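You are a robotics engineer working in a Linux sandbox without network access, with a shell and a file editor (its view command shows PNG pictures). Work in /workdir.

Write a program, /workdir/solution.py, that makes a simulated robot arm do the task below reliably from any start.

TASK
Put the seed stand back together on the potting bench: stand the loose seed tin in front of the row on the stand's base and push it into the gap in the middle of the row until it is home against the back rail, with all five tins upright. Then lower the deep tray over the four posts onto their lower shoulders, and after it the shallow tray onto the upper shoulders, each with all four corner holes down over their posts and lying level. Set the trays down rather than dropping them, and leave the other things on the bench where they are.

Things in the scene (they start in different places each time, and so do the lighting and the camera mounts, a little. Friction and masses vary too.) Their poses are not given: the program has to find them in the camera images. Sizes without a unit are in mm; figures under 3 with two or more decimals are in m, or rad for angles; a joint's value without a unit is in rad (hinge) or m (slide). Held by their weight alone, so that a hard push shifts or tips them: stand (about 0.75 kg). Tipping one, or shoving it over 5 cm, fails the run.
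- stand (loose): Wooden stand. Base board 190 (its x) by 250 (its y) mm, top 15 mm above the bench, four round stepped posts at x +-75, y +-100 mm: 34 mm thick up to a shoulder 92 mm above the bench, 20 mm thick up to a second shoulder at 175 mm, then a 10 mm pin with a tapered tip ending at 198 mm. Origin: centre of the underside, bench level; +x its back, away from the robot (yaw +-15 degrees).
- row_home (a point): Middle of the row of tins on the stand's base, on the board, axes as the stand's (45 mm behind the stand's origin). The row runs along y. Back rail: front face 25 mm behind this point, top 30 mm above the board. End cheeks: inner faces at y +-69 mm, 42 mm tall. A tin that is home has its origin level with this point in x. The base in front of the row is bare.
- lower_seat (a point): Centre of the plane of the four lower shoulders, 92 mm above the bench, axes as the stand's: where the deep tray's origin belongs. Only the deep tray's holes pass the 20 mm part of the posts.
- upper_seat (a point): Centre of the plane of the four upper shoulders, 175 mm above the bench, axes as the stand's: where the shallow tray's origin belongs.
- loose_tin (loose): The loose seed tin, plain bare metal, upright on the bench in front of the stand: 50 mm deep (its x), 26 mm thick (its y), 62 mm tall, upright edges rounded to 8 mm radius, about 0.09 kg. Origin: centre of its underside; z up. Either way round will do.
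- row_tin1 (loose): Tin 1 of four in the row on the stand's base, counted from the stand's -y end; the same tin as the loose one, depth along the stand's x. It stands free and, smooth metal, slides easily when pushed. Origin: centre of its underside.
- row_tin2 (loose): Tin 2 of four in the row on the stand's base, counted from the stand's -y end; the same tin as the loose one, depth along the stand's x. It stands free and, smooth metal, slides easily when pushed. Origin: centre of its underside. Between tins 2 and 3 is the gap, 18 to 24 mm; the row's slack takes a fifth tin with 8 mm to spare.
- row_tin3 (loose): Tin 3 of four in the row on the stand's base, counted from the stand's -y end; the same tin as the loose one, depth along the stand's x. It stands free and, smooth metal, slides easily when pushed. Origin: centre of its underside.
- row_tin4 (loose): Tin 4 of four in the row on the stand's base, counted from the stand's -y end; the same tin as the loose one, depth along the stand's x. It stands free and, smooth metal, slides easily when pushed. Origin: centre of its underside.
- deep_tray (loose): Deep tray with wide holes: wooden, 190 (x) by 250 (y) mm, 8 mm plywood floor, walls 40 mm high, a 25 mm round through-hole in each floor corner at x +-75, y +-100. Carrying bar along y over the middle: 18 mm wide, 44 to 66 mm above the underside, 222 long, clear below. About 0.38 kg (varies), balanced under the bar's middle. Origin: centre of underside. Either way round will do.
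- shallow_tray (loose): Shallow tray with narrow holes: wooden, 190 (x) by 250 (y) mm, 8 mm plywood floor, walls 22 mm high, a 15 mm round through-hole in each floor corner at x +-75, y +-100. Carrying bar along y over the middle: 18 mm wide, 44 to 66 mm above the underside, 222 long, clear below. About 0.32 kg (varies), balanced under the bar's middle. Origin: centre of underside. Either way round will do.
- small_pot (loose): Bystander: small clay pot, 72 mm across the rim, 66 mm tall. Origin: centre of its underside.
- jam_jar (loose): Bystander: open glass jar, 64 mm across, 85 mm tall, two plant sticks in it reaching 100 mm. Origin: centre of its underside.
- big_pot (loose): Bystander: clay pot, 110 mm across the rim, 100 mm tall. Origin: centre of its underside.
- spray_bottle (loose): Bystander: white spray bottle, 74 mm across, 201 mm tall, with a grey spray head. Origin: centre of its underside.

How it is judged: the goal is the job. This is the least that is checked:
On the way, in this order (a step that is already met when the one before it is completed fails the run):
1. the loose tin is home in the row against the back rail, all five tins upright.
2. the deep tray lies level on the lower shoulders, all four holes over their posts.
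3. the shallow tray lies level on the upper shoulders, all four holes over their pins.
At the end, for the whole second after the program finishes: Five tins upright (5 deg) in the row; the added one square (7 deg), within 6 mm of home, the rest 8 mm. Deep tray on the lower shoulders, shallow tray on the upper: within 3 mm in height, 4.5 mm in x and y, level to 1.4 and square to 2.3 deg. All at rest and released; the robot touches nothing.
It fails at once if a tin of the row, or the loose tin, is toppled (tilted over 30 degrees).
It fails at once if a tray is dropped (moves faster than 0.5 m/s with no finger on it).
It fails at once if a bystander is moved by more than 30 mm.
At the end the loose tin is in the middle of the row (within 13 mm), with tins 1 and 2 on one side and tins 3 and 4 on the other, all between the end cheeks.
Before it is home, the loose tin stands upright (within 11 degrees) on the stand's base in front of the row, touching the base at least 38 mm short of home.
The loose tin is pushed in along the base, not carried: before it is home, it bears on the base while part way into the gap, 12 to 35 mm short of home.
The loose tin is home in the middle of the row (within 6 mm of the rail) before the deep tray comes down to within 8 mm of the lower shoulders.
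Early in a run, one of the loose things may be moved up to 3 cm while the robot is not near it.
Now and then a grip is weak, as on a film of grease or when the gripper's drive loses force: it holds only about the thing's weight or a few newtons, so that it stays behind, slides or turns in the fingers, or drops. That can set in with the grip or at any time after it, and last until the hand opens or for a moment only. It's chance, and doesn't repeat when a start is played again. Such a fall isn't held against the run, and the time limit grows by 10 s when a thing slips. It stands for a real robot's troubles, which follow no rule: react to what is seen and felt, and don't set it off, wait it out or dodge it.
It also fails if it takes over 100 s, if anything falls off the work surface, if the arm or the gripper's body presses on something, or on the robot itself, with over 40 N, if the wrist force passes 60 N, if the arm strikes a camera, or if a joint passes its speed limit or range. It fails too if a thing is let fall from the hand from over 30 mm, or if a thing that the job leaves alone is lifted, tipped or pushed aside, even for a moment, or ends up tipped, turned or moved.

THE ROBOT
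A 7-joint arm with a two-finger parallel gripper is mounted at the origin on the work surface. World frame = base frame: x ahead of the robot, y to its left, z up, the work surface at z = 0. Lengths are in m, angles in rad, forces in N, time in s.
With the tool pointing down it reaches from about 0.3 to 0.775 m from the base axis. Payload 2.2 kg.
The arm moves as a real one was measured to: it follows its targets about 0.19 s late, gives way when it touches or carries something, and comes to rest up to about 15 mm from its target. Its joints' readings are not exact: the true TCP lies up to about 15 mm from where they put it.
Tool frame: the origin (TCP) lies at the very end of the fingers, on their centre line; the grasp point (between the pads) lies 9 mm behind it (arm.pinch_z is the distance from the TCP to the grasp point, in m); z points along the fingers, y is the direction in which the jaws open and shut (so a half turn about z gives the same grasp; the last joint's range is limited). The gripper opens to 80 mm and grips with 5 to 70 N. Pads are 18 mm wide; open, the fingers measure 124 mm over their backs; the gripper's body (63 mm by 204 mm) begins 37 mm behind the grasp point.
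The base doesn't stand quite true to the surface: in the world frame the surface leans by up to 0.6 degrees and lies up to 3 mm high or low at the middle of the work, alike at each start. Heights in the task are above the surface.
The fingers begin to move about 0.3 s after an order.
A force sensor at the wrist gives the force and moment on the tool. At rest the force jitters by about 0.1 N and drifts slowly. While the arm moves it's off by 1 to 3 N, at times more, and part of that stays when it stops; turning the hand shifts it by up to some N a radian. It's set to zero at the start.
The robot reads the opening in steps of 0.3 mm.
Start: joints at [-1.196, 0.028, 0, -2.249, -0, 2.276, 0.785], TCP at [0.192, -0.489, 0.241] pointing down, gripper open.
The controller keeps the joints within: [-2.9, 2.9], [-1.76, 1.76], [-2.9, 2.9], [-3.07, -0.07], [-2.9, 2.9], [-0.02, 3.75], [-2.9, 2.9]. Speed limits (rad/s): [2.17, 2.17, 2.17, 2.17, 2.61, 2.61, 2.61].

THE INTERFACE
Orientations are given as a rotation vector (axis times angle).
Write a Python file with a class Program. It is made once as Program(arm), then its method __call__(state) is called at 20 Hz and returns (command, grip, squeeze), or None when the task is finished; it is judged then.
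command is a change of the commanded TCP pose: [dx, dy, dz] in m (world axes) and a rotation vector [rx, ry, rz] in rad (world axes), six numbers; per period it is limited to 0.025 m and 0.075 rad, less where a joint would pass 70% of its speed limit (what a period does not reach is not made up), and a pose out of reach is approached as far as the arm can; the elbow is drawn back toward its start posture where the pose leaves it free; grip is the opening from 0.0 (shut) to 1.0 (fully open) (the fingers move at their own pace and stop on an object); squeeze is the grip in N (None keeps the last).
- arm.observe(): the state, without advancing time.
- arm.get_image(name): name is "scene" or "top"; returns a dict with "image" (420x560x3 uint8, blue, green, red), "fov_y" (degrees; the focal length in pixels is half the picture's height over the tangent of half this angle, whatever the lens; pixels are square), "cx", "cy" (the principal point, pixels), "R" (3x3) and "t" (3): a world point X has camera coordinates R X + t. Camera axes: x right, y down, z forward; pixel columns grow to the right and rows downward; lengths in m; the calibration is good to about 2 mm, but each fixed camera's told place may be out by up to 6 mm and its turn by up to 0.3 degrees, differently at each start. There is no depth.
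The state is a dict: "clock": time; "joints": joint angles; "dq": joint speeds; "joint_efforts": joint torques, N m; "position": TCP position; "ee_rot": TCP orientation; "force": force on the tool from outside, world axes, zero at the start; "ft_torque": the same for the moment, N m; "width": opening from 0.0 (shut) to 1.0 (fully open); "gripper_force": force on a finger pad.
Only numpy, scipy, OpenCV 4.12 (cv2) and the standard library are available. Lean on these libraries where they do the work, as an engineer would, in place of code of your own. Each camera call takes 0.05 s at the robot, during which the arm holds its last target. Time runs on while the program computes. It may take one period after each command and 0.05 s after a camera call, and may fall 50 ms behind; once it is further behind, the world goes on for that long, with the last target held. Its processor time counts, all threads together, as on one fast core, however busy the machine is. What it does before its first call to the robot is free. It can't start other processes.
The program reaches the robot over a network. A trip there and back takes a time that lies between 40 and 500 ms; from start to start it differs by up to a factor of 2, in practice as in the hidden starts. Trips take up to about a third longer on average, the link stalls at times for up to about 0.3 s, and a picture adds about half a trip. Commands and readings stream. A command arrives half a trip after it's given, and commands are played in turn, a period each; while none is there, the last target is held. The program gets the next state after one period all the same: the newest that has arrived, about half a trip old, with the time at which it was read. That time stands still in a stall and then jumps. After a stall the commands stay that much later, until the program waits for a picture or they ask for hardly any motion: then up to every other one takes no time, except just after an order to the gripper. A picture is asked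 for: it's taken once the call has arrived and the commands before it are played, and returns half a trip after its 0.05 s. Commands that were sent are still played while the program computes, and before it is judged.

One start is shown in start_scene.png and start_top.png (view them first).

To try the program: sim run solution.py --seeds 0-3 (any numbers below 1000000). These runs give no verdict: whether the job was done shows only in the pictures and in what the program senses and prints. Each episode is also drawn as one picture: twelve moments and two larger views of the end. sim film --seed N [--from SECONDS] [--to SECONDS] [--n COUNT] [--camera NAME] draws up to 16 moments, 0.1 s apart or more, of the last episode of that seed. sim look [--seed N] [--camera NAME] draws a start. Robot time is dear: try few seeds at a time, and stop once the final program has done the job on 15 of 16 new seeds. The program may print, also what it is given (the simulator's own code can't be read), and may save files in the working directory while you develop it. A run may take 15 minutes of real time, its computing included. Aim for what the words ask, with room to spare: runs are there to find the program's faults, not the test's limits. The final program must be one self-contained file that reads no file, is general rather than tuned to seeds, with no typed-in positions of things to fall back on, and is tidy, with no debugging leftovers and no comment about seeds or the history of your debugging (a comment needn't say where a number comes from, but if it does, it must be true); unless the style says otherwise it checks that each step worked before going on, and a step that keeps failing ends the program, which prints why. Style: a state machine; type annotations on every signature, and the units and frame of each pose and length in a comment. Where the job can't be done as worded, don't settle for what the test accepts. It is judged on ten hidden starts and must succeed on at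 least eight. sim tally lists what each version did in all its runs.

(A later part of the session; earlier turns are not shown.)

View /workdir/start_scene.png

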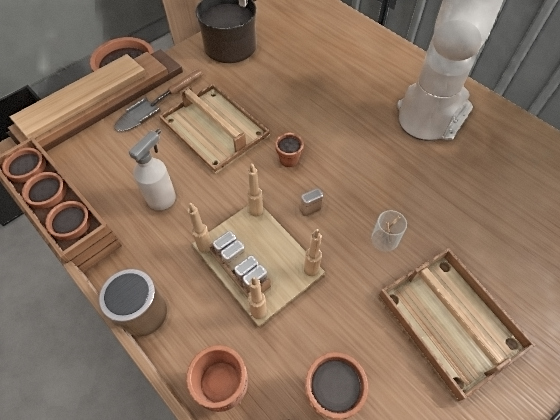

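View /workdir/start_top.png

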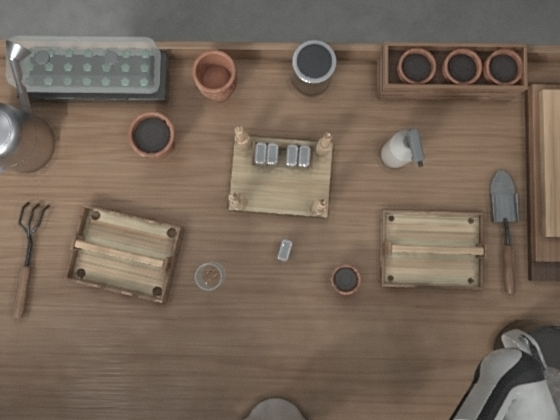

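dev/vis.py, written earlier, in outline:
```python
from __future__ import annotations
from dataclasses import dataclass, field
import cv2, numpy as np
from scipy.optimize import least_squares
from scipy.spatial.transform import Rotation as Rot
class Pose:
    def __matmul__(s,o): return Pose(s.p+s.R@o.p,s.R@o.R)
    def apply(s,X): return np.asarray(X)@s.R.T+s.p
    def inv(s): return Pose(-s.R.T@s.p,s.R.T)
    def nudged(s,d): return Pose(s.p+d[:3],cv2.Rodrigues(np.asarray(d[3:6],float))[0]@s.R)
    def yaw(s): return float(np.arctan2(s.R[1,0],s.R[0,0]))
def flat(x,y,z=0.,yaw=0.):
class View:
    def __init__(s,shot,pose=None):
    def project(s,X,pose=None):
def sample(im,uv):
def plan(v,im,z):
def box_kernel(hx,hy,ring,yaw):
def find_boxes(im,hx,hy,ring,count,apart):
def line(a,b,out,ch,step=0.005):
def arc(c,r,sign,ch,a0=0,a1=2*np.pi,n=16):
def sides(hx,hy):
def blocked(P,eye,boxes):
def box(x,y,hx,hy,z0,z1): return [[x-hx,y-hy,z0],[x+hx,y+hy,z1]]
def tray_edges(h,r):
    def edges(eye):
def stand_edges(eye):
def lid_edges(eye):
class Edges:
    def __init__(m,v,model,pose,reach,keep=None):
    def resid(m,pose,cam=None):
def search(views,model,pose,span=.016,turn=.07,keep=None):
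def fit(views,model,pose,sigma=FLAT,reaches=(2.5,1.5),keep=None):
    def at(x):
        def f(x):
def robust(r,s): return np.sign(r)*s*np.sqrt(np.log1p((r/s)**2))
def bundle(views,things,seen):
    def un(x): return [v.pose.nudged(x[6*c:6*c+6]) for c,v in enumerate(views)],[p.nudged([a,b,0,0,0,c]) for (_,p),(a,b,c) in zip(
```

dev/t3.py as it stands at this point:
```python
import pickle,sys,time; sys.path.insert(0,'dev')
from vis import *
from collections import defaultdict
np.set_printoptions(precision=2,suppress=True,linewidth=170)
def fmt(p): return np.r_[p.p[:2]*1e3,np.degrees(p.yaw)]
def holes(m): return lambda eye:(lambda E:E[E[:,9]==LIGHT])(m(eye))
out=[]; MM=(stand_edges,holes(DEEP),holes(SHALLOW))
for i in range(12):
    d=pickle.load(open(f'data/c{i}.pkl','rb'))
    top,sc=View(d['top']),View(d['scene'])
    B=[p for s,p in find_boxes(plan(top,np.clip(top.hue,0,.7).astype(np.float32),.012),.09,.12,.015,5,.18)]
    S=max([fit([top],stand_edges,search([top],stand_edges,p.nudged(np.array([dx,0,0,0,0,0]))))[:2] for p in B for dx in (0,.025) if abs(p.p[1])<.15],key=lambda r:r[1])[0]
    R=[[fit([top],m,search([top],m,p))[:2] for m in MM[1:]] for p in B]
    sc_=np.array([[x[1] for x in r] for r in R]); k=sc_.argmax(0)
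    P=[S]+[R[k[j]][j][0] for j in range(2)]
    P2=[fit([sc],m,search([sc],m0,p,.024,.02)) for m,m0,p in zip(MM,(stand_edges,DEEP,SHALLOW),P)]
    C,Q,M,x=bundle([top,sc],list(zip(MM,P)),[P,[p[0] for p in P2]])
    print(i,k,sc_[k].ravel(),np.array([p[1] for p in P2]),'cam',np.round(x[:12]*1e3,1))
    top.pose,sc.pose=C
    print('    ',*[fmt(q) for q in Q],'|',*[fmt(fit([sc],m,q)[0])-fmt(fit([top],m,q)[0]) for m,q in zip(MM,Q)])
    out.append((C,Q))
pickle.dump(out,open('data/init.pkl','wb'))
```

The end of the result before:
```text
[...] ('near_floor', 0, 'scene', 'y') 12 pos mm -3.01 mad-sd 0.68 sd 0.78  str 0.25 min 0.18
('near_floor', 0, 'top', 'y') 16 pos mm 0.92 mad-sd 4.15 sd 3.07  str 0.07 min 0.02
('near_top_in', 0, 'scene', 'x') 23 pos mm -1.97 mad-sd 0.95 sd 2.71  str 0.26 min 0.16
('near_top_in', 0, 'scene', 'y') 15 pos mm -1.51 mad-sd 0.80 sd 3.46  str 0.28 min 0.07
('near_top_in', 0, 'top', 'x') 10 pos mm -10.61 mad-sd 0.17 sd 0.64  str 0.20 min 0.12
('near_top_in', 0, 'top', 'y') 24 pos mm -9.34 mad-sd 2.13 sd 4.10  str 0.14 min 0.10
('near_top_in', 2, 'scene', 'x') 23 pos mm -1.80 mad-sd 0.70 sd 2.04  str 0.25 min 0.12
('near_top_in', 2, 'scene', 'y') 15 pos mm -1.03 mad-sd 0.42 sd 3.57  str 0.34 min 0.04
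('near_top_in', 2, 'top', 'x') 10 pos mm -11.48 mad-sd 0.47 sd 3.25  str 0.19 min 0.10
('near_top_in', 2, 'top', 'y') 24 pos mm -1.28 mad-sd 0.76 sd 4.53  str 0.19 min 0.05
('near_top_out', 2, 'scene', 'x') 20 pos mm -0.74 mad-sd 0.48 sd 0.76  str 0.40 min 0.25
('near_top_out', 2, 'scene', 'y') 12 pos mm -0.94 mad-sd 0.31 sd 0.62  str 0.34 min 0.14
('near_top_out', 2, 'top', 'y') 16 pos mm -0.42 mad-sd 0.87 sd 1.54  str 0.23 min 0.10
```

```bash
cd /workdir; cat >> dev/vis.py <<'E'
def box_kernel(cx,hx,hy,ring,yaw):
    n=int(np.hypot(abs(cx)+hx+ring,hy+ring)/CELL)+1
    x,y=np.mgrid[-n:n+1,-n:n+1]*CELL
    d=np.maximum(abs(x*np.cos(yaw)+y*np.sin(yaw)-cx)-hx,abs(y*np.cos(yaw)-x*np.sin(yaw))-hy)
    a=np.clip(.5-d/CELL,0,1); o=np.clip(.5-(d-ring)/CELL,0,1)-a
    return (a/a.sum()-o/o.sum()).astype(np.float32)
def find_boxes(parts,turn,count,apart):
    yaws=np.radians(np.arange(-turn,turn,5))
    S=np.array([sum(cv2.filter2D(im,-1,box_kernel(*b,y)) for im,b in parts) for y in yaws]); best=S.max(0); out=[]
    for _ in range(count):
        i=np.unravel_index(best.argmax(),best.shape)
        out.append((float(best[i]),flat(GX[i],GY[i],0,yaws[S[:,i[0],i[1]].argmax()])))
        best[np.hypot(GX-GX[i],GY-GY[i])<apart]=-9
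    return out
def tray_edges(h,r):
    def edges(eye):
        E=[]
        for n,t,D,l in sides(.095,.125):
            sl=(eye@n-D)/eye[2]; L=l-.012
            def add(d,z,sg,ch): E.append(line(n*d-t*L+z*UP,n*d+t*L+z*UP,sg*n,ch))
            if sl<-.08: add(D-.0057,.008,1,PALE)
            if sl*h<-.004: add(D-.0056,h,-1,LIGHT)
            if sl*h>.004: add(D-.0007,h,1,LIGHT)
        H=np.vstack([arc(c+.008*UP,r-.0007,-1,LIGHT) for c in CORNERS])
        H=H[~blocked(H[:,:3],eye,[box(s*.092,0,.004,.125,0,h+.002) for s in (1,-1)]+[box(0,s*.122,.095,.004,0,h+.002) for s in (1,-1)])]
        E=np.vstack(E+[H]); return E[~blocked(E[:,:3],eye,[box(0,0,.013,.125,.04,.07)]+[box(0,s*.118,.022,.01,0,.07) for s in (1,-1)])]
    return edges
DEEP,SHALLOW=tray_edges(.04,.0125),tray_edges(.022,.0075)
def survey(d):
    top,sc=View(d['top']),View(d['scene'])
    pale=plan(top,np.clip(top.hue,0,.7).astype(np.float32),.012); metal=plan(top,np.clip(top.grey,0,1),.077)
    p=find_boxes([(pale,(0,.09,.12,.015)),(metal,(.045,.025,.062,.012))],25,1,.1)[0][1]
    P=[fit([top],stand_edges,search([top],stand_edges,p))[:2]]
    B=[p for s,p in find_boxes([(pale,(0,.09,.12,.015))],90,4,.18) if np.linalg.norm(p.p-P[0][0].p)>.15]
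    P+=[max((fit([top],m,search([top],m,p))[:2] for p in B),key=lambda r:r[1]) for m in (DEEP,SHALLOW)]
    MM=(stand_edges,DEEP,SHALLOW)
    P2=[fit([sc],m,search([sc],m,p[0],.024,.02)) for m,p in zip(MM,P)]
    sc_=np.array([p[1] for p in P+P2]); P=[p[0] for p in P]
    C,Q,M,x=bundle([top,sc],list(zip(MM,P)),[P,[p[0] for p in P2]])
    return C,Q,sc_,x
E
cat > dev/t3.py <<'E'
import pickle,sys,time; sys.path.insert(0,'dev')
from vis import *
np.set_printoptions(precision=2,suppress=True,linewidth=190)
def fmt(p): return np.r_[p.p[:2]*1e3,np.degrees(p.yaw)]
out=[];MM=(stand_edges,DEEP,SHALLOW)
for i in range(12):
    d=pickle.load(open(f'data/c{i}.pkl','rb')); t=time.time()
    C,Q,s,x=survey(d); t=time.time()-t; top,sc=View(d['top'],C[0]),View(d['scene'],C[1])
    print(i,round(t,2),s,'cam',np.round(x[:12]*1e3,1))
    print('    ',*[fmt(q) for q in Q],'|',*[fmt(fit([sc],m,q)[0])-fmt(fit([top],m,q)[0]) for m,q in zip(MM,Q)])
    T=find_boxes([(plan(top,np.clip(top.grey,0,1)*np.clip(top.ch[...,2],0,1.5),.062),(0,.025,.013,.012))],90,1,.03)[0][1]
    a=fit([top],lid_edges,T); b=fit([sc],lid_edges,a[0])
    print('     tin',fmt(Q[0].inv()@a[0]),round(a[1],2),fmt(b[0])-fmt(a[0]),round(b[1],2))
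    for v in (top,sc):
        r=[fit([v],lid_edges,search([v],lid_edges,Q[0]@flat(.045,y,.015),.008,.04)) for y in (-.051,-.024,.024,.051)]
        print('     row',*[fmt(Q[0].inv()@x[0]) for x in r],np.array([x[1] for x in r]))
    out.append((C,Q))
pickle.dump(out,open('data/init.pkl','wb'))
E
python3 dev/t3.py
```

```text
0 0.6 [1.   0.85 0.75 1.   0.88 0.89] cam [-1.4 -1.2  0.5 -2.3  2.8  0.2  1.4  1.2 -1.7 -3.9 -4.3 -0.2]
     [644.63 -23.7  -14.07] [ 473.36 -354.41   19.19] [469.38 351.83  -4.65] | [ 0.35 -0.08  0.07] [-0.55  0.5   0.16] [-0.31  0.01  0.19]
     tin [-205.88  -83.79   22.32] 1.0 [-0.57  0.05 -0.27] 1.0
     row [ 44.56 -52.74   0.33] [ 44.22 -21.82  -0.48] [44.9  21.99 -0.69] [44.85 53.95 -0.15] [1. 1. 1. 1.]
     row [ 44.75 -53.19   0.39] [ 44.41 -22.56  -0.9 ] [44.68 21.48 -0.65] [44.41 53.08 -0.41] [1.   1.   1.   0.88]
1 0.67 [1.   0.52 0.7  1.   0.76 0.77] cam [ 1.1 -2.9  3.6 -3.2 -2.   1.3 -1.1  2.9  2.1 -1.5  1.9 -3.8]
     [637.99  41.93  12.85] [ 430.03 -334.73   -8.94] [495.69 372.13 -15.51] | [ 0.64  0.08 -0.05] [-0.14  0.66 -0.31] [-1.94  0.13 -0.33]
     tin [-215.62  -24.19   14.93] 1.0 [0.58 0.16 1.22] 0.98
     row [ 42.82 -54.08  -0.32] [ 43.17 -23.94  -0.56] [43.42 24.04 -0.44] [42.96 53.78 -0.58] [1.   0.82 1.   0.82]
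     row [ 43.61 -54.35  -0.81] [ 44.19 -25.3    0.32] [43.89 23.39 -1.05] [43.63 52.64 -0.73] [0.93 0.88 0.93 0.93]
2 0.62 [0.99 0.8  0.81 0.97 0.73 0.91] cam [-1.7  1.6 -3.6  0.   4.2  1.3  1.7 -1.6  4.4 -2.7  1.9  0.7]
     [627.36 -16.4  -11.66] [ 425.68 -377.21    7.75] [441.28 382.28  15.43] | [-0.06  0.5   0.17] [-0.33 -0.05  0.3 ] [ 0.2  -0.19  0.21]
     tin [-199.6   -21.27   26.3 ] 1.0 [-1.12 -0.5   1.15] 1.0
     row [ 43.6  -53.65  -1.43] [ 43.67 -23.11  -0.95] [43.64 23.39 -0.5 ] [44.46 53.7  -0.06] [1.   1.   1.   0.97]
     row [ 44.11 -53.91  -1.3 ] [ 43.56 -23.44  -0.81] [43.89 22.89  0.27] [44.01 52.98 -0.9 ] [1.   1.   1.   0.82]
3 0.53 [0.98 0.76 0.69 0.99 0.95 0.8 ] cam [-0.3  1.3  0.9  0.9  0.8  1.7  0.3 -1.3  3.  -0.7  1.9 -0.7]
     [622.54 -25.06   2.4 ] [489.81 362.9   11.02] [ 422.23 -351.43  -16.33] | [-0.15 -0.02 -0.1 ] [-0.03  0.05 -0.06] [ 0.19  0.06 -0.  ]
     tin [-194.82   98.27  -12.95] 1.0 [-0.64 -0.31  0.12] 1.0
     row [ 42.8  -54.04  -1.48] [ 43.7  -24.21   0.46] [43.84 23.86  0.77] [43.08 54.52  0.33] [1.   0.93 0.93 1.  ]
     row [ 43.66 -54.42  -1.05] [ 44.87 -24.84   0.15] [44.21 23.23  0.99] [43.74 53.67  0.43] [1.   1.   1.   0.82]
4 0.56 [0.98 0.61 0.76 1.   0.82 0.89] cam [-0.5 -0.4  6.2 -1.7 -0.3  2.5  0.5  0.3 -1.3  0.4 -4.3 -2.4]
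     [655.71   1.91 -12.02] [ 445.58 -371.66   18.36] [457.93 360.52   5.63] | [0.01 0.14 0.14] [-0.06 -0.19 -0.1 ] [ 0.01 -0.06  0.1 ]
     tin [-230.36   13.46   -9.52] 1.0 [-0.36 -0.23  0.55] 1.0
     row [ 43.21 -54.18  -0.99] [ 43.69 -23.42   0.45] [43.12 23.56 -1.43] [43.94 54.2   0.9 ] [1. 1. 1. 1.]
     row [ 44.2  -54.69  -0.94] [ 44.29 -23.94  -0.35] [43.59 23.43 -0.09] [44.41 53.57  0.43] [1.   1.   1.   0.85]
5 0.53 [0.99 0.71 0.62 1.   0.97 0.81] cam [ 0.6  1.3  5.1 -2.7 -1.4  4.5 -0.6 -1.3 -1.6  1.7 -1.  -3.9]
     [652.84  26.45  -6.1 ] [475.2  376.49  15.85] [ 490.83 -385.18  -19.98] | [0.22 0.22 0.22] [-0.19 -0.12 -0.08] [-0.2  -0.18  0.03]
     tin [-210.58  -82.89  -19.03] 1.0 [-0.86 -0.15  0.19] 1.0
     row [ 43.57 -54.28  -1.35] [ 43.79 -22.25  -0.69] [44.43 24.45  0.48] [44.33 53.08 -0.47] [1. 1. 1. 1.]
     row [ 43.46 -54.31  -2.51] [ 43.47 -22.91  -1.52] [44.15 23.96  0.89] [43.96 52.78 -0.72] [0.95 1.   0.97 0.82]
6 0.42 [0.97 0.83 0.68 0.98 0.91 0.9 ] cam [ 1.   0.3  2.8 -0.5 -1.4  0.9 -1.  -0.3 -0.9 -3.1  2.5 -1.2]
     [642.36 -15.62  -3.54] [480.55 360.32  14.85] [ 432.74 -364.74   -7.21] | [-0.46 -0.28  0.08] [0.12 0.27 0.03] [ 0.31 -0.14 -0.03]
     tin [-204.34  -51.23    4.28] 1.0 [-0.7  -1.08  0.06] 1.0
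     row [ 44.93 -52.89   0.17] [ 44.42 -24.32   1.28] [43.47 25.31  0.64] [43.68 53.47  1.67] [1.   0.9  0.97 1.  ]
     row [ 44.43 -53.95  -0.14] [ 44.13 -25.13   0.9 ] [43.1  24.19  1.77] [43.12 52.68  1.15] [1.   1.   0.97 0.82]
7 0.36 [0.97 0.56 0.76 1.   0.88 0.89] cam [-1.1  1.4  3.3  0.6  1.9 -1.1  1.1 -1.4  0.3 -1.  -1.9  2.7]
     [642.29  36.73  -7.86] [420.07 360.84  16.76] [ 467.94 -357.97  -10.15] | [-0.05 -0.03 -0.02] [ 0.07 -0.   -0.07] [-0.    0.12  0.11]
     tin [-203.29 -112.41  -17.62] 1.0 [-0.73 -0.12 -0.91] 1.0
     row [ 43.44 -53.25   1.45] [ 44.37 -23.62   0.58] [43.37 22.97  0.06] [44.74 54.07  1.42] [1.   1.   0.95 0.9 ]
     row [ 43.8  -53.94   0.57] [ 44.64 -24.41  -0.6 ] [43.76 22.14  0.28] [44.76 52.96  0.34] [0.95 1.   1.   0.88]
8 0.61 [0.95 0.67 0.67 0.98 0.86 0.92] cam [ 0.9  1.1  0.2  0.7 -1.1  1.4 -0.9 -1.1  2.7  1.1  2.2 -1.1]
     [633.86  41.07   8.23] [ 469.55 -364.98   -4.35] [422.83 341.56 -11.13] | [ 0.12  0.34 -0.19] [-0.17 -0.02  0.05] [-0.13 -0.28  0.01]
     tin [-205.9   -64.    -20.45] 1.0 [-0.38  0.01 -0.29] 1.0
     row [ 44.17 -54.3   -0.32] [ 43.15 -23.57  -0.33] [43.17 22.24 -0.21] [43.62 53.9   0.6 ] [1. 1. 1. 1.]
     row [ 44.28 -54.43  -1.11] [ 43.31 -24.12  -1.16] [43.35 22.04  0.71] [43.5  53.23  0.82] [1. 1. 1. 1.]
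9 0.54 [1.   0.66 0.83 0.99 0.76 0.95] cam [-2.3 -0.2  1.7 -0.9  3.4  2.4  2.3  0.2  2.1 -3.8 -0.8 -1.2]
     [654.33 -17.94   7.88] [ 493.42 -378.49    2.25] [490.3  381.78   4.22] | [ 0.45  0.16 -0.01] [-0.45  0.31  0.21] [-0.25 -0.23  0.02]
     tin [-215.22   88.61   18.99] 0.98 [-0.45  1.01  0.64] 0.92
     row [ 44.98 -53.07   0.68] [ 43.79 -23.7   -1.82] [43.34 24.07  0.23] [43.88 53.78  0.52] [0.97 0.95 1.   1.  ]
     row [ 44.24 -53.49  -0.34] [ 43.17 -24.4   -2.27] [43.13 23.67 -0.18] [43.51 53.44  0.09] [0.68 0.9  0.78 0.68]
10 0.52 [1.   0.61 0.69 0.98 0.83 0.87] cam [ 0.1  1.4  4.4 -2.3 -0.1 -0.  -0.1 -1.4 -0.3 -4.1  1.7  0.8]
     [658.36 -25.68 -10.15] [462.29 352.13   4.09] [ 446.07 -349.41  -10.14] | [ 0.12 -0.2   0.06] [-0.2   0.24 -0.04] [-0.03 -0.02 -0.04]
     tin [-239.55   34.01   36.33] 1.0 [-0.43  0.48  0.53] 1.0
     row [ 43.81 -54.4   -0.33] [ 43.9  -22.11  -0.16] [44.18 23.61  0.52] [43.59 54.06  1.85] [1.   1.   0.95 0.97]
     row [ 43.62 -55.     0.2 ] [ 43.64 -22.81  -0.41] [43.98 23.17  0.81] [42.78 53.25  0.41] [1.   1.   1.   0.93]
11 0.5 [1.   0.74 0.72 1.   0.94 0.93] cam [ 1.1 -0.1  0.5 -1.7 -1.7  0.1 -1.1  0.1  1.1 -1.1 -0.  -0.8]
     [620.82  -2.67 -13.33] [443.36 360.69  12.25] [ 486.08 -381.27   -8.76] | [-0.06 -0.08 -0.01] [ 0.09  0.01 -0.02] [0.07 0.14 0.11]
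     tin [-170.28  -83.16   12.18] 1.0 [-0.71 -0.06  0.36] 1.0
     row [ 43.32 -52.49  -1.08] [ 44.45 -22.86  -0.1 ] [43.99 22.92 -0.53] [44.01 53.45  0.83] [1.   0.95 1.   0.97]
     row [ 43.72 -53.04  -0.75] [ 44.75 -23.12  -0.08] [44.41 22.4   0.41] [44.   53.14  0.24] [1.   1.   1.   0.88]
```

```bash
cd /workdir; cat >> dev/vis.py <<'E'
def spot(v,X,reach=.03):
    uv=v.project(X); k=v.f/np.linalg.norm(X-v.pose.p); r=int((reach+.015)*k)
    lo=np.maximum(uv.astype(int)-r,0); roi=v.raw[lo[1]:max(0,int(uv[1])+r),lo[0]:max(0,int(uv[0])+r)].astype(np.float32).min(2)
    if roi.size==0: return []
    n=int(.016*k)|1
    white=cv2.morphologyEx(roi,cv2.MORPH_CLOSE,cv2.getStructuringElement(cv2.MORPH_ELLIPSE,(n,n)))
    dark=1-roi/(white+1)
    n,lab,st,_=cv2.connectedComponentsWithStats((dark>.3).astype(np.uint8)); out=[]
    for i in range(1,n):
        m=(lab==i).astype(np.uint8); area=st[i,4]/k**2*1e6
        if area<40: continue
        big=cv2.dilate(m,np.ones((3,3))); ring=cv2.dilate(m,np.ones((5,5)))>big
        M=cv2.moments(np.clip(dark-.1,0,None)*big); c=np.array([M['m10'],M['m01']])/M['m00']+lo
        out.append((c,area,np.percentile(roi[ring],10)/np.percentile(roi[ring],90),np.linalg.norm(c-uv)/k))
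    return out
E
cat > dev/t5.py <<'E'
import pickle,sys,time; sys.path.insert(0,'dev')
from vis import *
np.set_printoptions(precision=1,suppress=True,linewidth=190)
for f in ('e0','e1'):
    log,shots=pickle.load(open(f'data/{f}.pkl','rb')); C,Q,_,_=survey(shots[0])
    for s in shots[1:]:
        V=[View(s[n],c) for n,c in zip(('top','scene'),C)]; st=s['st']; H=Pose(st['position'],Rot.from_rotvec(st['ee_rot']).as_matrix())
        X=H.apply([0,.062,-.145]); c=[spot(v,X) for v in V]
        b=[max([x for x in cc if x[2]>.55 and 90<x[1]<330],key=lambda x:-x[3],default=None) for cc in c]
        txt=''
        if all(x is not None for x in b):
            r=least_squares(lambda P:np.concatenate([v.project(P)-x[0] for v,x in zip(V,b)]),X); txt=f'tool {H.inv().apply(r.x)*1e3} world {(r.x-X)*1e3} res {np.linalg.norm(r.fun):.2f}'
        print(f,s.get('tag'),H.p*1e3,round(np.degrees(H.yaw)),txt,[[(round(x[1]),round(float(x[2]),2),round(x[3]*1e3)) for x in cc if x[2]>.4] for cc in c])
E
python3 dev/t5.py
```

```text
e0 None [356.8  -0.6 239.9] 0  [[(183, 0.94, 5), (189, 0.47, 39)], [(76, 0.67, 3), (389, 0.48, 34)]]
e0 None [359.9   0.2 121.5] 89 tool [  -1.5   55.7 -150.5] world [-6.2 -1.4  5.6] res 0.11 [[(188, 0.91, 6), (134, 0.78, 45), (61, 0.45, 54)], [(167, 0.9, 9), (401, 0.58, 34)]]
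e0 None [571.1   0.3 268.3] 89  [[(108, 0.54, 36)], [(213, 0.73, 44), (169, 0.9, 7), (393, 0.54, 37)]]
e0 None [418.4 326.  240.7] 90 tool [  -0.6   56.  -148.5] world [-6.  -0.6  3.5] res 0.29 [[(58, 0.67, 38), (82, 0.6, 44), (275, 0.62, 40), (227, 0.92, 6), (62, 0.82, 57)], [(242, 0.89, 8), (69, 0.56, 39)]]
e0 None [ 420.2 -329.1  238.8] 90 tool [   2.6   58.8 -150.4] world [-3.2  2.7  5.3] res 0.17 [[(67, 0.48, 39), (184, 0.59, 41), (218, 0.93, 3), (67, 0.86, 54)], [(162, 0.91, 7)]]
e1 m [357.   -0.7 239.8] 0 tool [  -4.3   56.7 -145.8] world [-4.3  5.2  0.8] res 0.87 [[(231, 0.64, 39), (187, 0.89, 8), (127, 0.68, 41)], [(130, 0.66, 22), (95, 0.67, 6), (221, 0.58, 28), (417, 0.5, 34)]]
e1 m [359.    0.4 150.3] 44 tool [  -3.4   53.  -147.7] world [-8.6  4.1  2.8] res 0.14 [[(186, 0.81, 10), (118, 0.41, 38)], [(164, 0.82, 10), (131, 0.56, 37), (362, 0.73, 33), (48, 0.93, 48)]]
e1 m [359.2   0.2 150.3] 134 tool [   4.    56.  -148.9] world [-7.1 -1.3  4. ] res 0.28 [[(202, 0.97, 8)], [(89, 0.44, 43), (95, 0.42, 31), (174, 0.43, 40), (204, 0.91, 8)]]
e1 m [304.9  -0.8 147.8] 91 tool [   0.8   53.  -148.1] world [-9.   0.6  3.2] res 0.07 [[(203, 0.92, 10)], [(150, 0.53, 31), (195, 0.91, 10), (304, 0.46, 29), (307, 0.91, 38)]]
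e1 m [378.2  -1.3 149.9] 90 tool [  -1.3   52.4 -151.1] world [-11.3  -1.3   1.5] res 0.15 [[(70, 0.73, 26), (174, 0.47, 41), (204, 0.92, 12)], [(149, 0.94, 11), (487, 0.49, 27), (327, 0.87, 35)]]
e1 over [494.2 377.  149.1] 75 tool [  -0.1   51.2 -144.1] world [-10.5   2.6  -1.1] res 0.66 [[(273, 0.56, 41), (185, 0.62, 12)], [(139, 0.59, 43), (261, 0.56, 29), (146, 0.54, 36), (259, 0.67, 10), (197, 0.5, 48), (94, 0.47, 36)]]
e1 grip [492.6 373.7  44.3] 74 tool [  -0.8   51.3 -144.9] world [-10.5   2.1  -0.2] res 0.78 [[(257, 0.5, 30), (47, 0.61, 45), (189, 0.58, 12), (226, 0.56, 41)], [(41, 0.43, 41), (91, 0.68, 28), (245, 0.67, 10), (154, 0.7, 47), (85, 0.51, 38)]]
e1 up [496.7 378.  270.9] 74 tool [   1.7   51.1 -143.6] world [-10.    4.6  -1.7] res 1.00 [[(148, 0.49, 38), (197, 0.63, 13), (303, 0.61, 41)], [(207, 0.51, 42), (277, 0.52, 31), (264, 0.66, 10), (104, 0.65, 38), (163, 0.6, 31), (106, 0.67, 44)]]
e1 hover [633.9  48.  274.8] 103  [[], [(329, 0.55, 31), (196, 0.9, 8), (249, 0.88, 41), (165, 0.56, 31)]]
e1 hover [636.5  49.2 258.5] 103  [[], [(75, 0.57, 44), (105, 0.61, 24), (189, 0.9, 8), (232, 0.88, 41), (87, 0.57, 35)]]
e1 over [ 426.9 -311.5  150.9] 81 tool [   4.8   55.  -149.6] world [-6.2  5.9  4.6] res 0.13 [[(151, 0.59, 42), (188, 0.77, 7), (42, 0.73, 34)], [(78, 0.59, 55), (176, 0.74, 10), (230, 0.55, 44)]]
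e1 grip [ 427.3 -311.    45.3] 81 tool [   3.6   53.7 -149.4] world [-7.7  4.8  4.5] res 0.13 [[(172, 0.59, 41), (182, 0.74, 8), (50, 0.43, 48)], [(248, 0.58, 41), (169, 0.77, 10)]]
e1 up [ 431.2 -312.8  271.2] 82  [[(173, 0.85, 42), (193, 0.85, 6)], [(59, 0.5, 37)]]
e1 hover [635.2  48.3 273.7] 102  [[(94, 0.42, 45)], [(391, 0.41, 42), (152, 0.57, 25), (193, 0.89, 8), (244, 0.89, 41), (198, 0.6, 32)]]
e1 hover [635.4  48.6 256.4] 103  [[], [(137, 0.68, 38), (90, 0.52, 42), (191, 0.89, 8), (230, 0.89, 41), (144, 0.57, 29)]]
```

```bash
cd /workdir; cat > dev/t6.py <<'E'
import pickle,sys,time; sys.path.insert(0,'dev')
from vis import *
np.set_printoptions(precision=2,suppress=True,linewidth=190)
def f6(p): return np.r_[p.p*1e3,Rot.from_matrix(p.R).as_euler('xyz',degrees=True)]
log,shots=pickle.load(open(f'data/e1.pkl','rb')); C,Q,_,_=survey(shots[0]); ims=[]
TOOL=Pose(np.array([0,0,.043]),Rot.from_euler('xz',[np.pi,np.pi/2]).as_matrix())
for s,m in zip([s for s in shots if s['tag']=='hover'],(SHALLOW,SHALLOW,DEEP,DEEP)):
    V=[View(s[n],c) for n,c in zip(('top','scene'),C)]; st=s['st']; H=Pose(st['position'],Rot.from_rotvec(st['ee_rot']).as_matrix())
    p0=H@TOOL.inv(); t=time.time(); p1=search(V,m,p0,.02,.04)
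    p,q,M=fit(V,m,p1,np.array([.01,.01,.004,.015,.015,.03]),(3,2,1.5)); print('t',time.time()-t)
    print('both ',f6(p0.inv()@p),round(q,2),[m_.seen for m_ in M],'vs stand',f6(Q[0].inv()@p))
    for v in V:
        r=fit([v],m,p); print('   one',f6(p.inv()@r[0]),round(r[1],2))
    r=fit(V[1:],m,p,np.array([.01,.01,.01,.03,.03,.03])); print('   scene6',f6(p.inv()@r[0]),round(r[1],2))
    row=[]
    for v,mm,(x0,y0,w) in zip(V,M,((170,60,200),(130,130,250))):
        a=cv2.resize(v.raw,None,fx=4,fy=4,interpolation=2)
        for u in v.project(p.apply(mm.P)): cv2.circle(a,tuple(((u+.5)*4).astype(int).tolist()),1,(0,0,255),-1)
        for u in mm.uv[mm.w>0]: cv2.circle(a,tuple(((u+.5)*4).astype(int).tolist()),1,(255,255,0),-1)
        row.append(a[y0*4:y0*4+800,x0*4:(x0+w)*4])
    ims.append(np.hstack(row))
cv2.imwrite('pics/a.png',np.vstack(ims[1::2]))
E
python3 dev/t6.py
```

View /workdir/pics/a.png

```text
t 0.04924750328063965
both  [-3.44 11.14 -1.99  1.23  0.14  0.3 ] 0.75 [np.int64(122), np.int64(166)] vs stand [ -6.    17.75 229.74   1.     0.1    0.2 ]
   one [-0.17  0.64 -0.01  0.   -0.   -0.27] 0.8
   one [ 0.09 -0.76  0.01 -0.    0.    0.16] 0.75
   scene6 [-1.17 -2.4  -3.07  0.16  0.44  0.09] 0.77
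t 0.06452727317810059
both  [-3.09 11.18 -0.97  1.19  0.04  0.22] 0.76 [np.int64(122), np.int64(164)] vs stand [ -2.99  18.79 214.55   1.5    0.15   0.18]
   one [-0.08  0.55 -0.01  0.   -0.01 -0.24] 0.75
   one [ 0.04 -0.58  0.02 -0.    0.    0.14] 0.73
   scene6 [-1.19 -2.37 -3.19  0.25  0.43  0.06] 0.76
t 0.06232953071594238
both  [ -3.27 -17.75  -4.74  -0.11   0.6    1.29] 0.53 [np.int64(171), np.int64(174)] vs stand [ -4.75 -11.36 226.12  -0.66   0.65   0.8 ]
   one [-0.3   0.08 -0.    0.    0.   -0.04] 0.46
   one [ 0.07 -0.1  -0.   -0.   -0.    0.04] 0.64
   scene6 [ 0.8   1.02  1.79 -0.29 -0.21  0.11] 0.64
t 0.06295251846313477
both  [ -3.24 -18.67  -4.8   -0.17   0.59   1.31] 0.56 [np.int64(172), np.int64(174)] vs stand [ -4.54 -11.57 208.62  -0.14   0.88   1.24]
   one [-0.12 -0.46 -0.   -0.   -0.    0.01] 0.45
   one [ 0.01  0.25  0.    0.    0.   -0.03] 0.64
   scene6 [ 0.63  1.23  1.81 -0.22 -0.16 -0.04] 0.65
```

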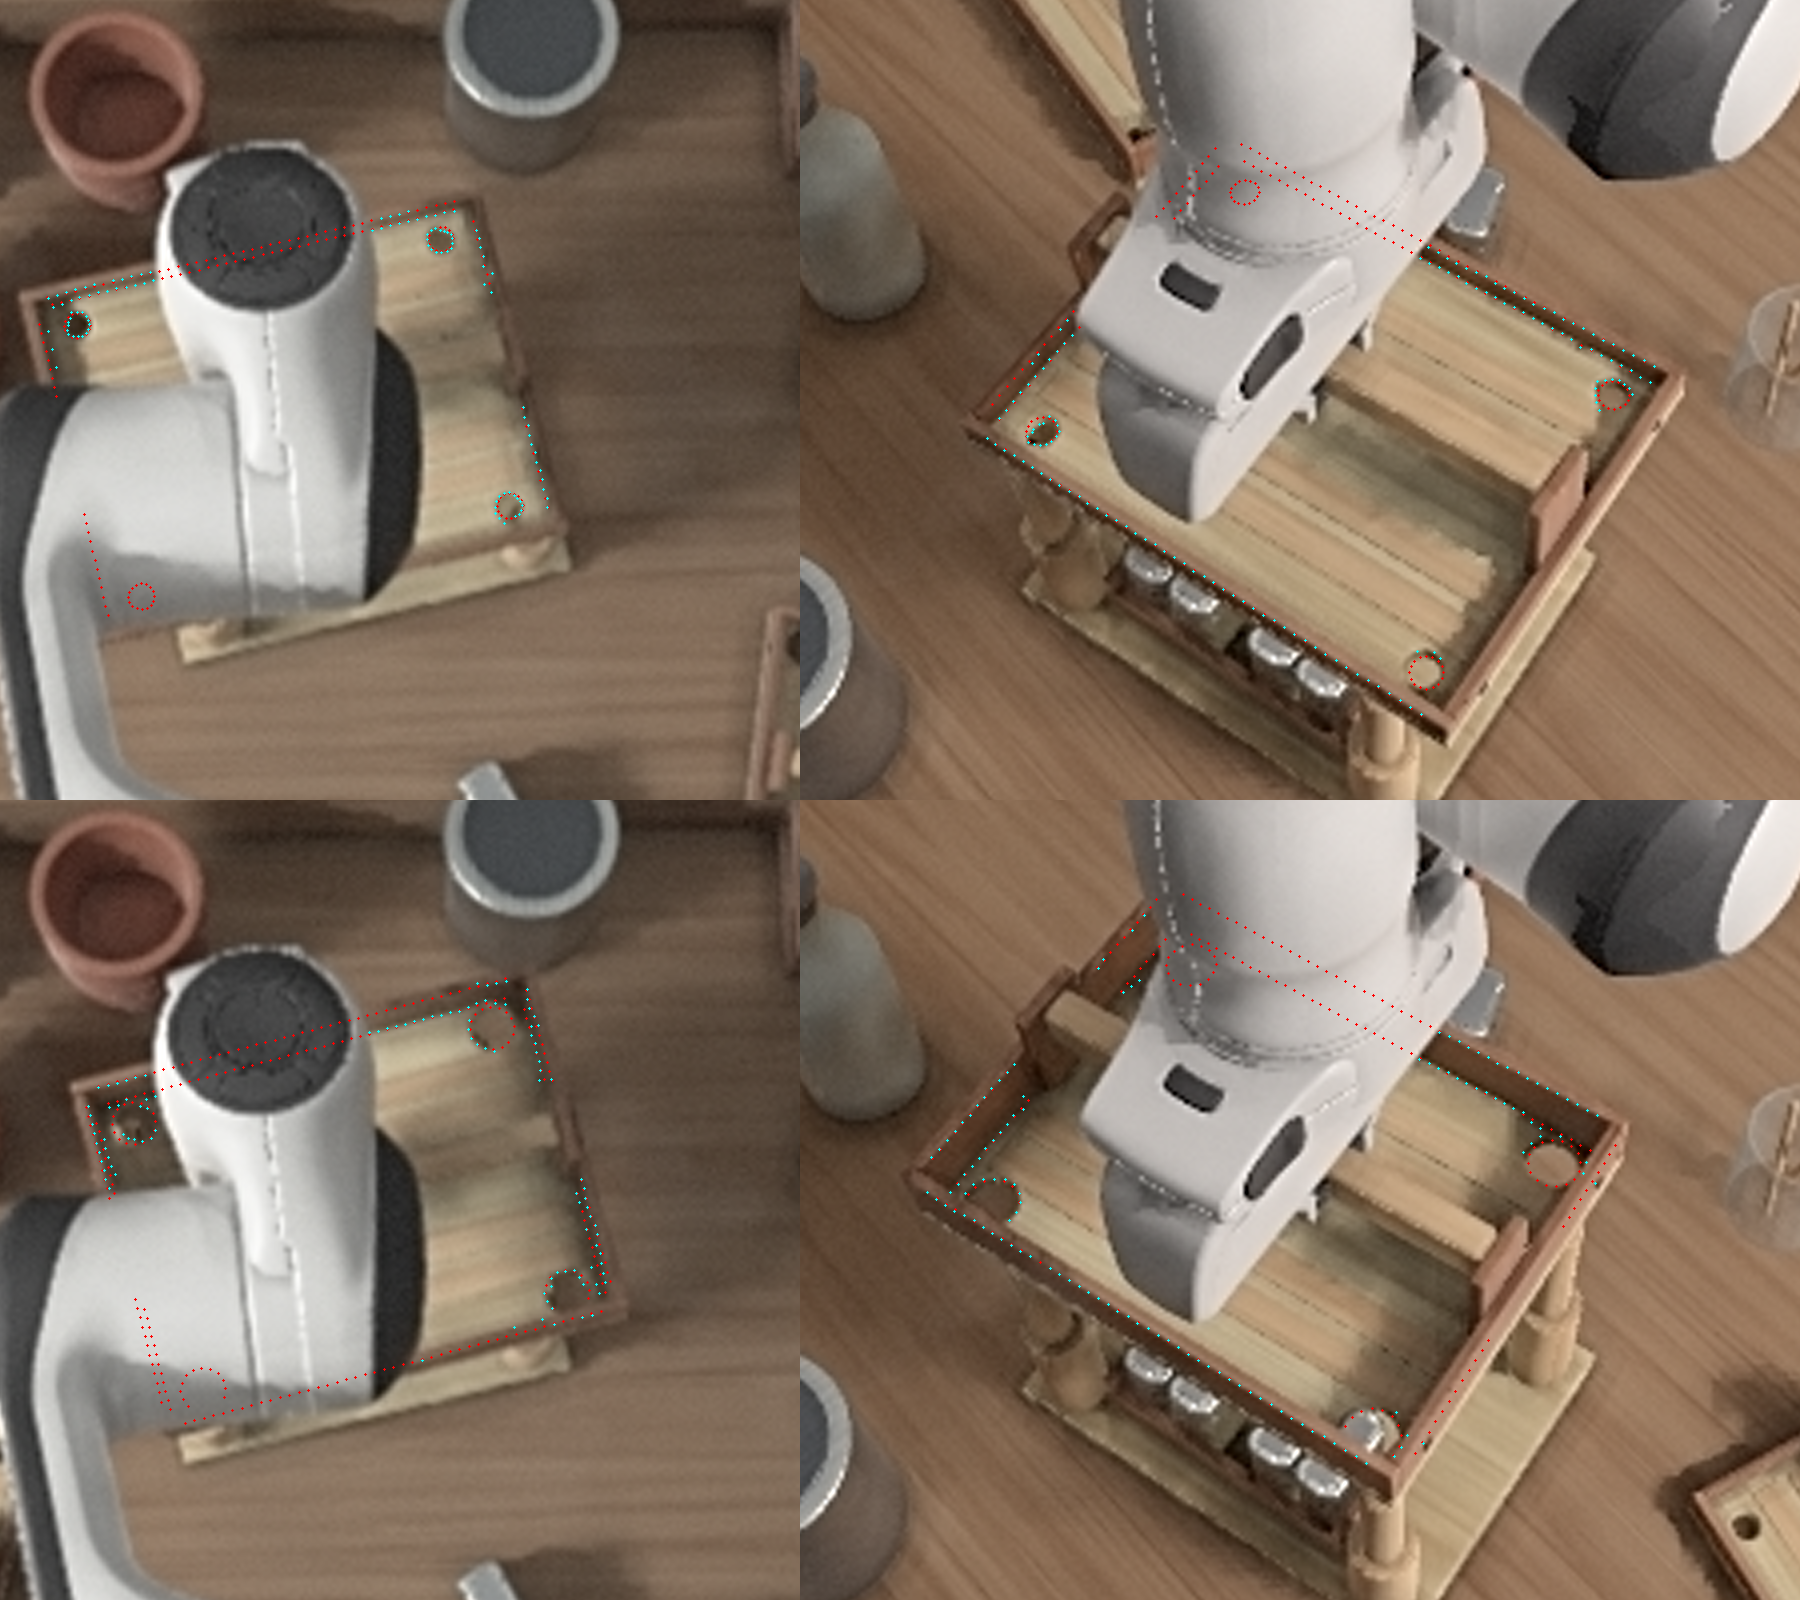

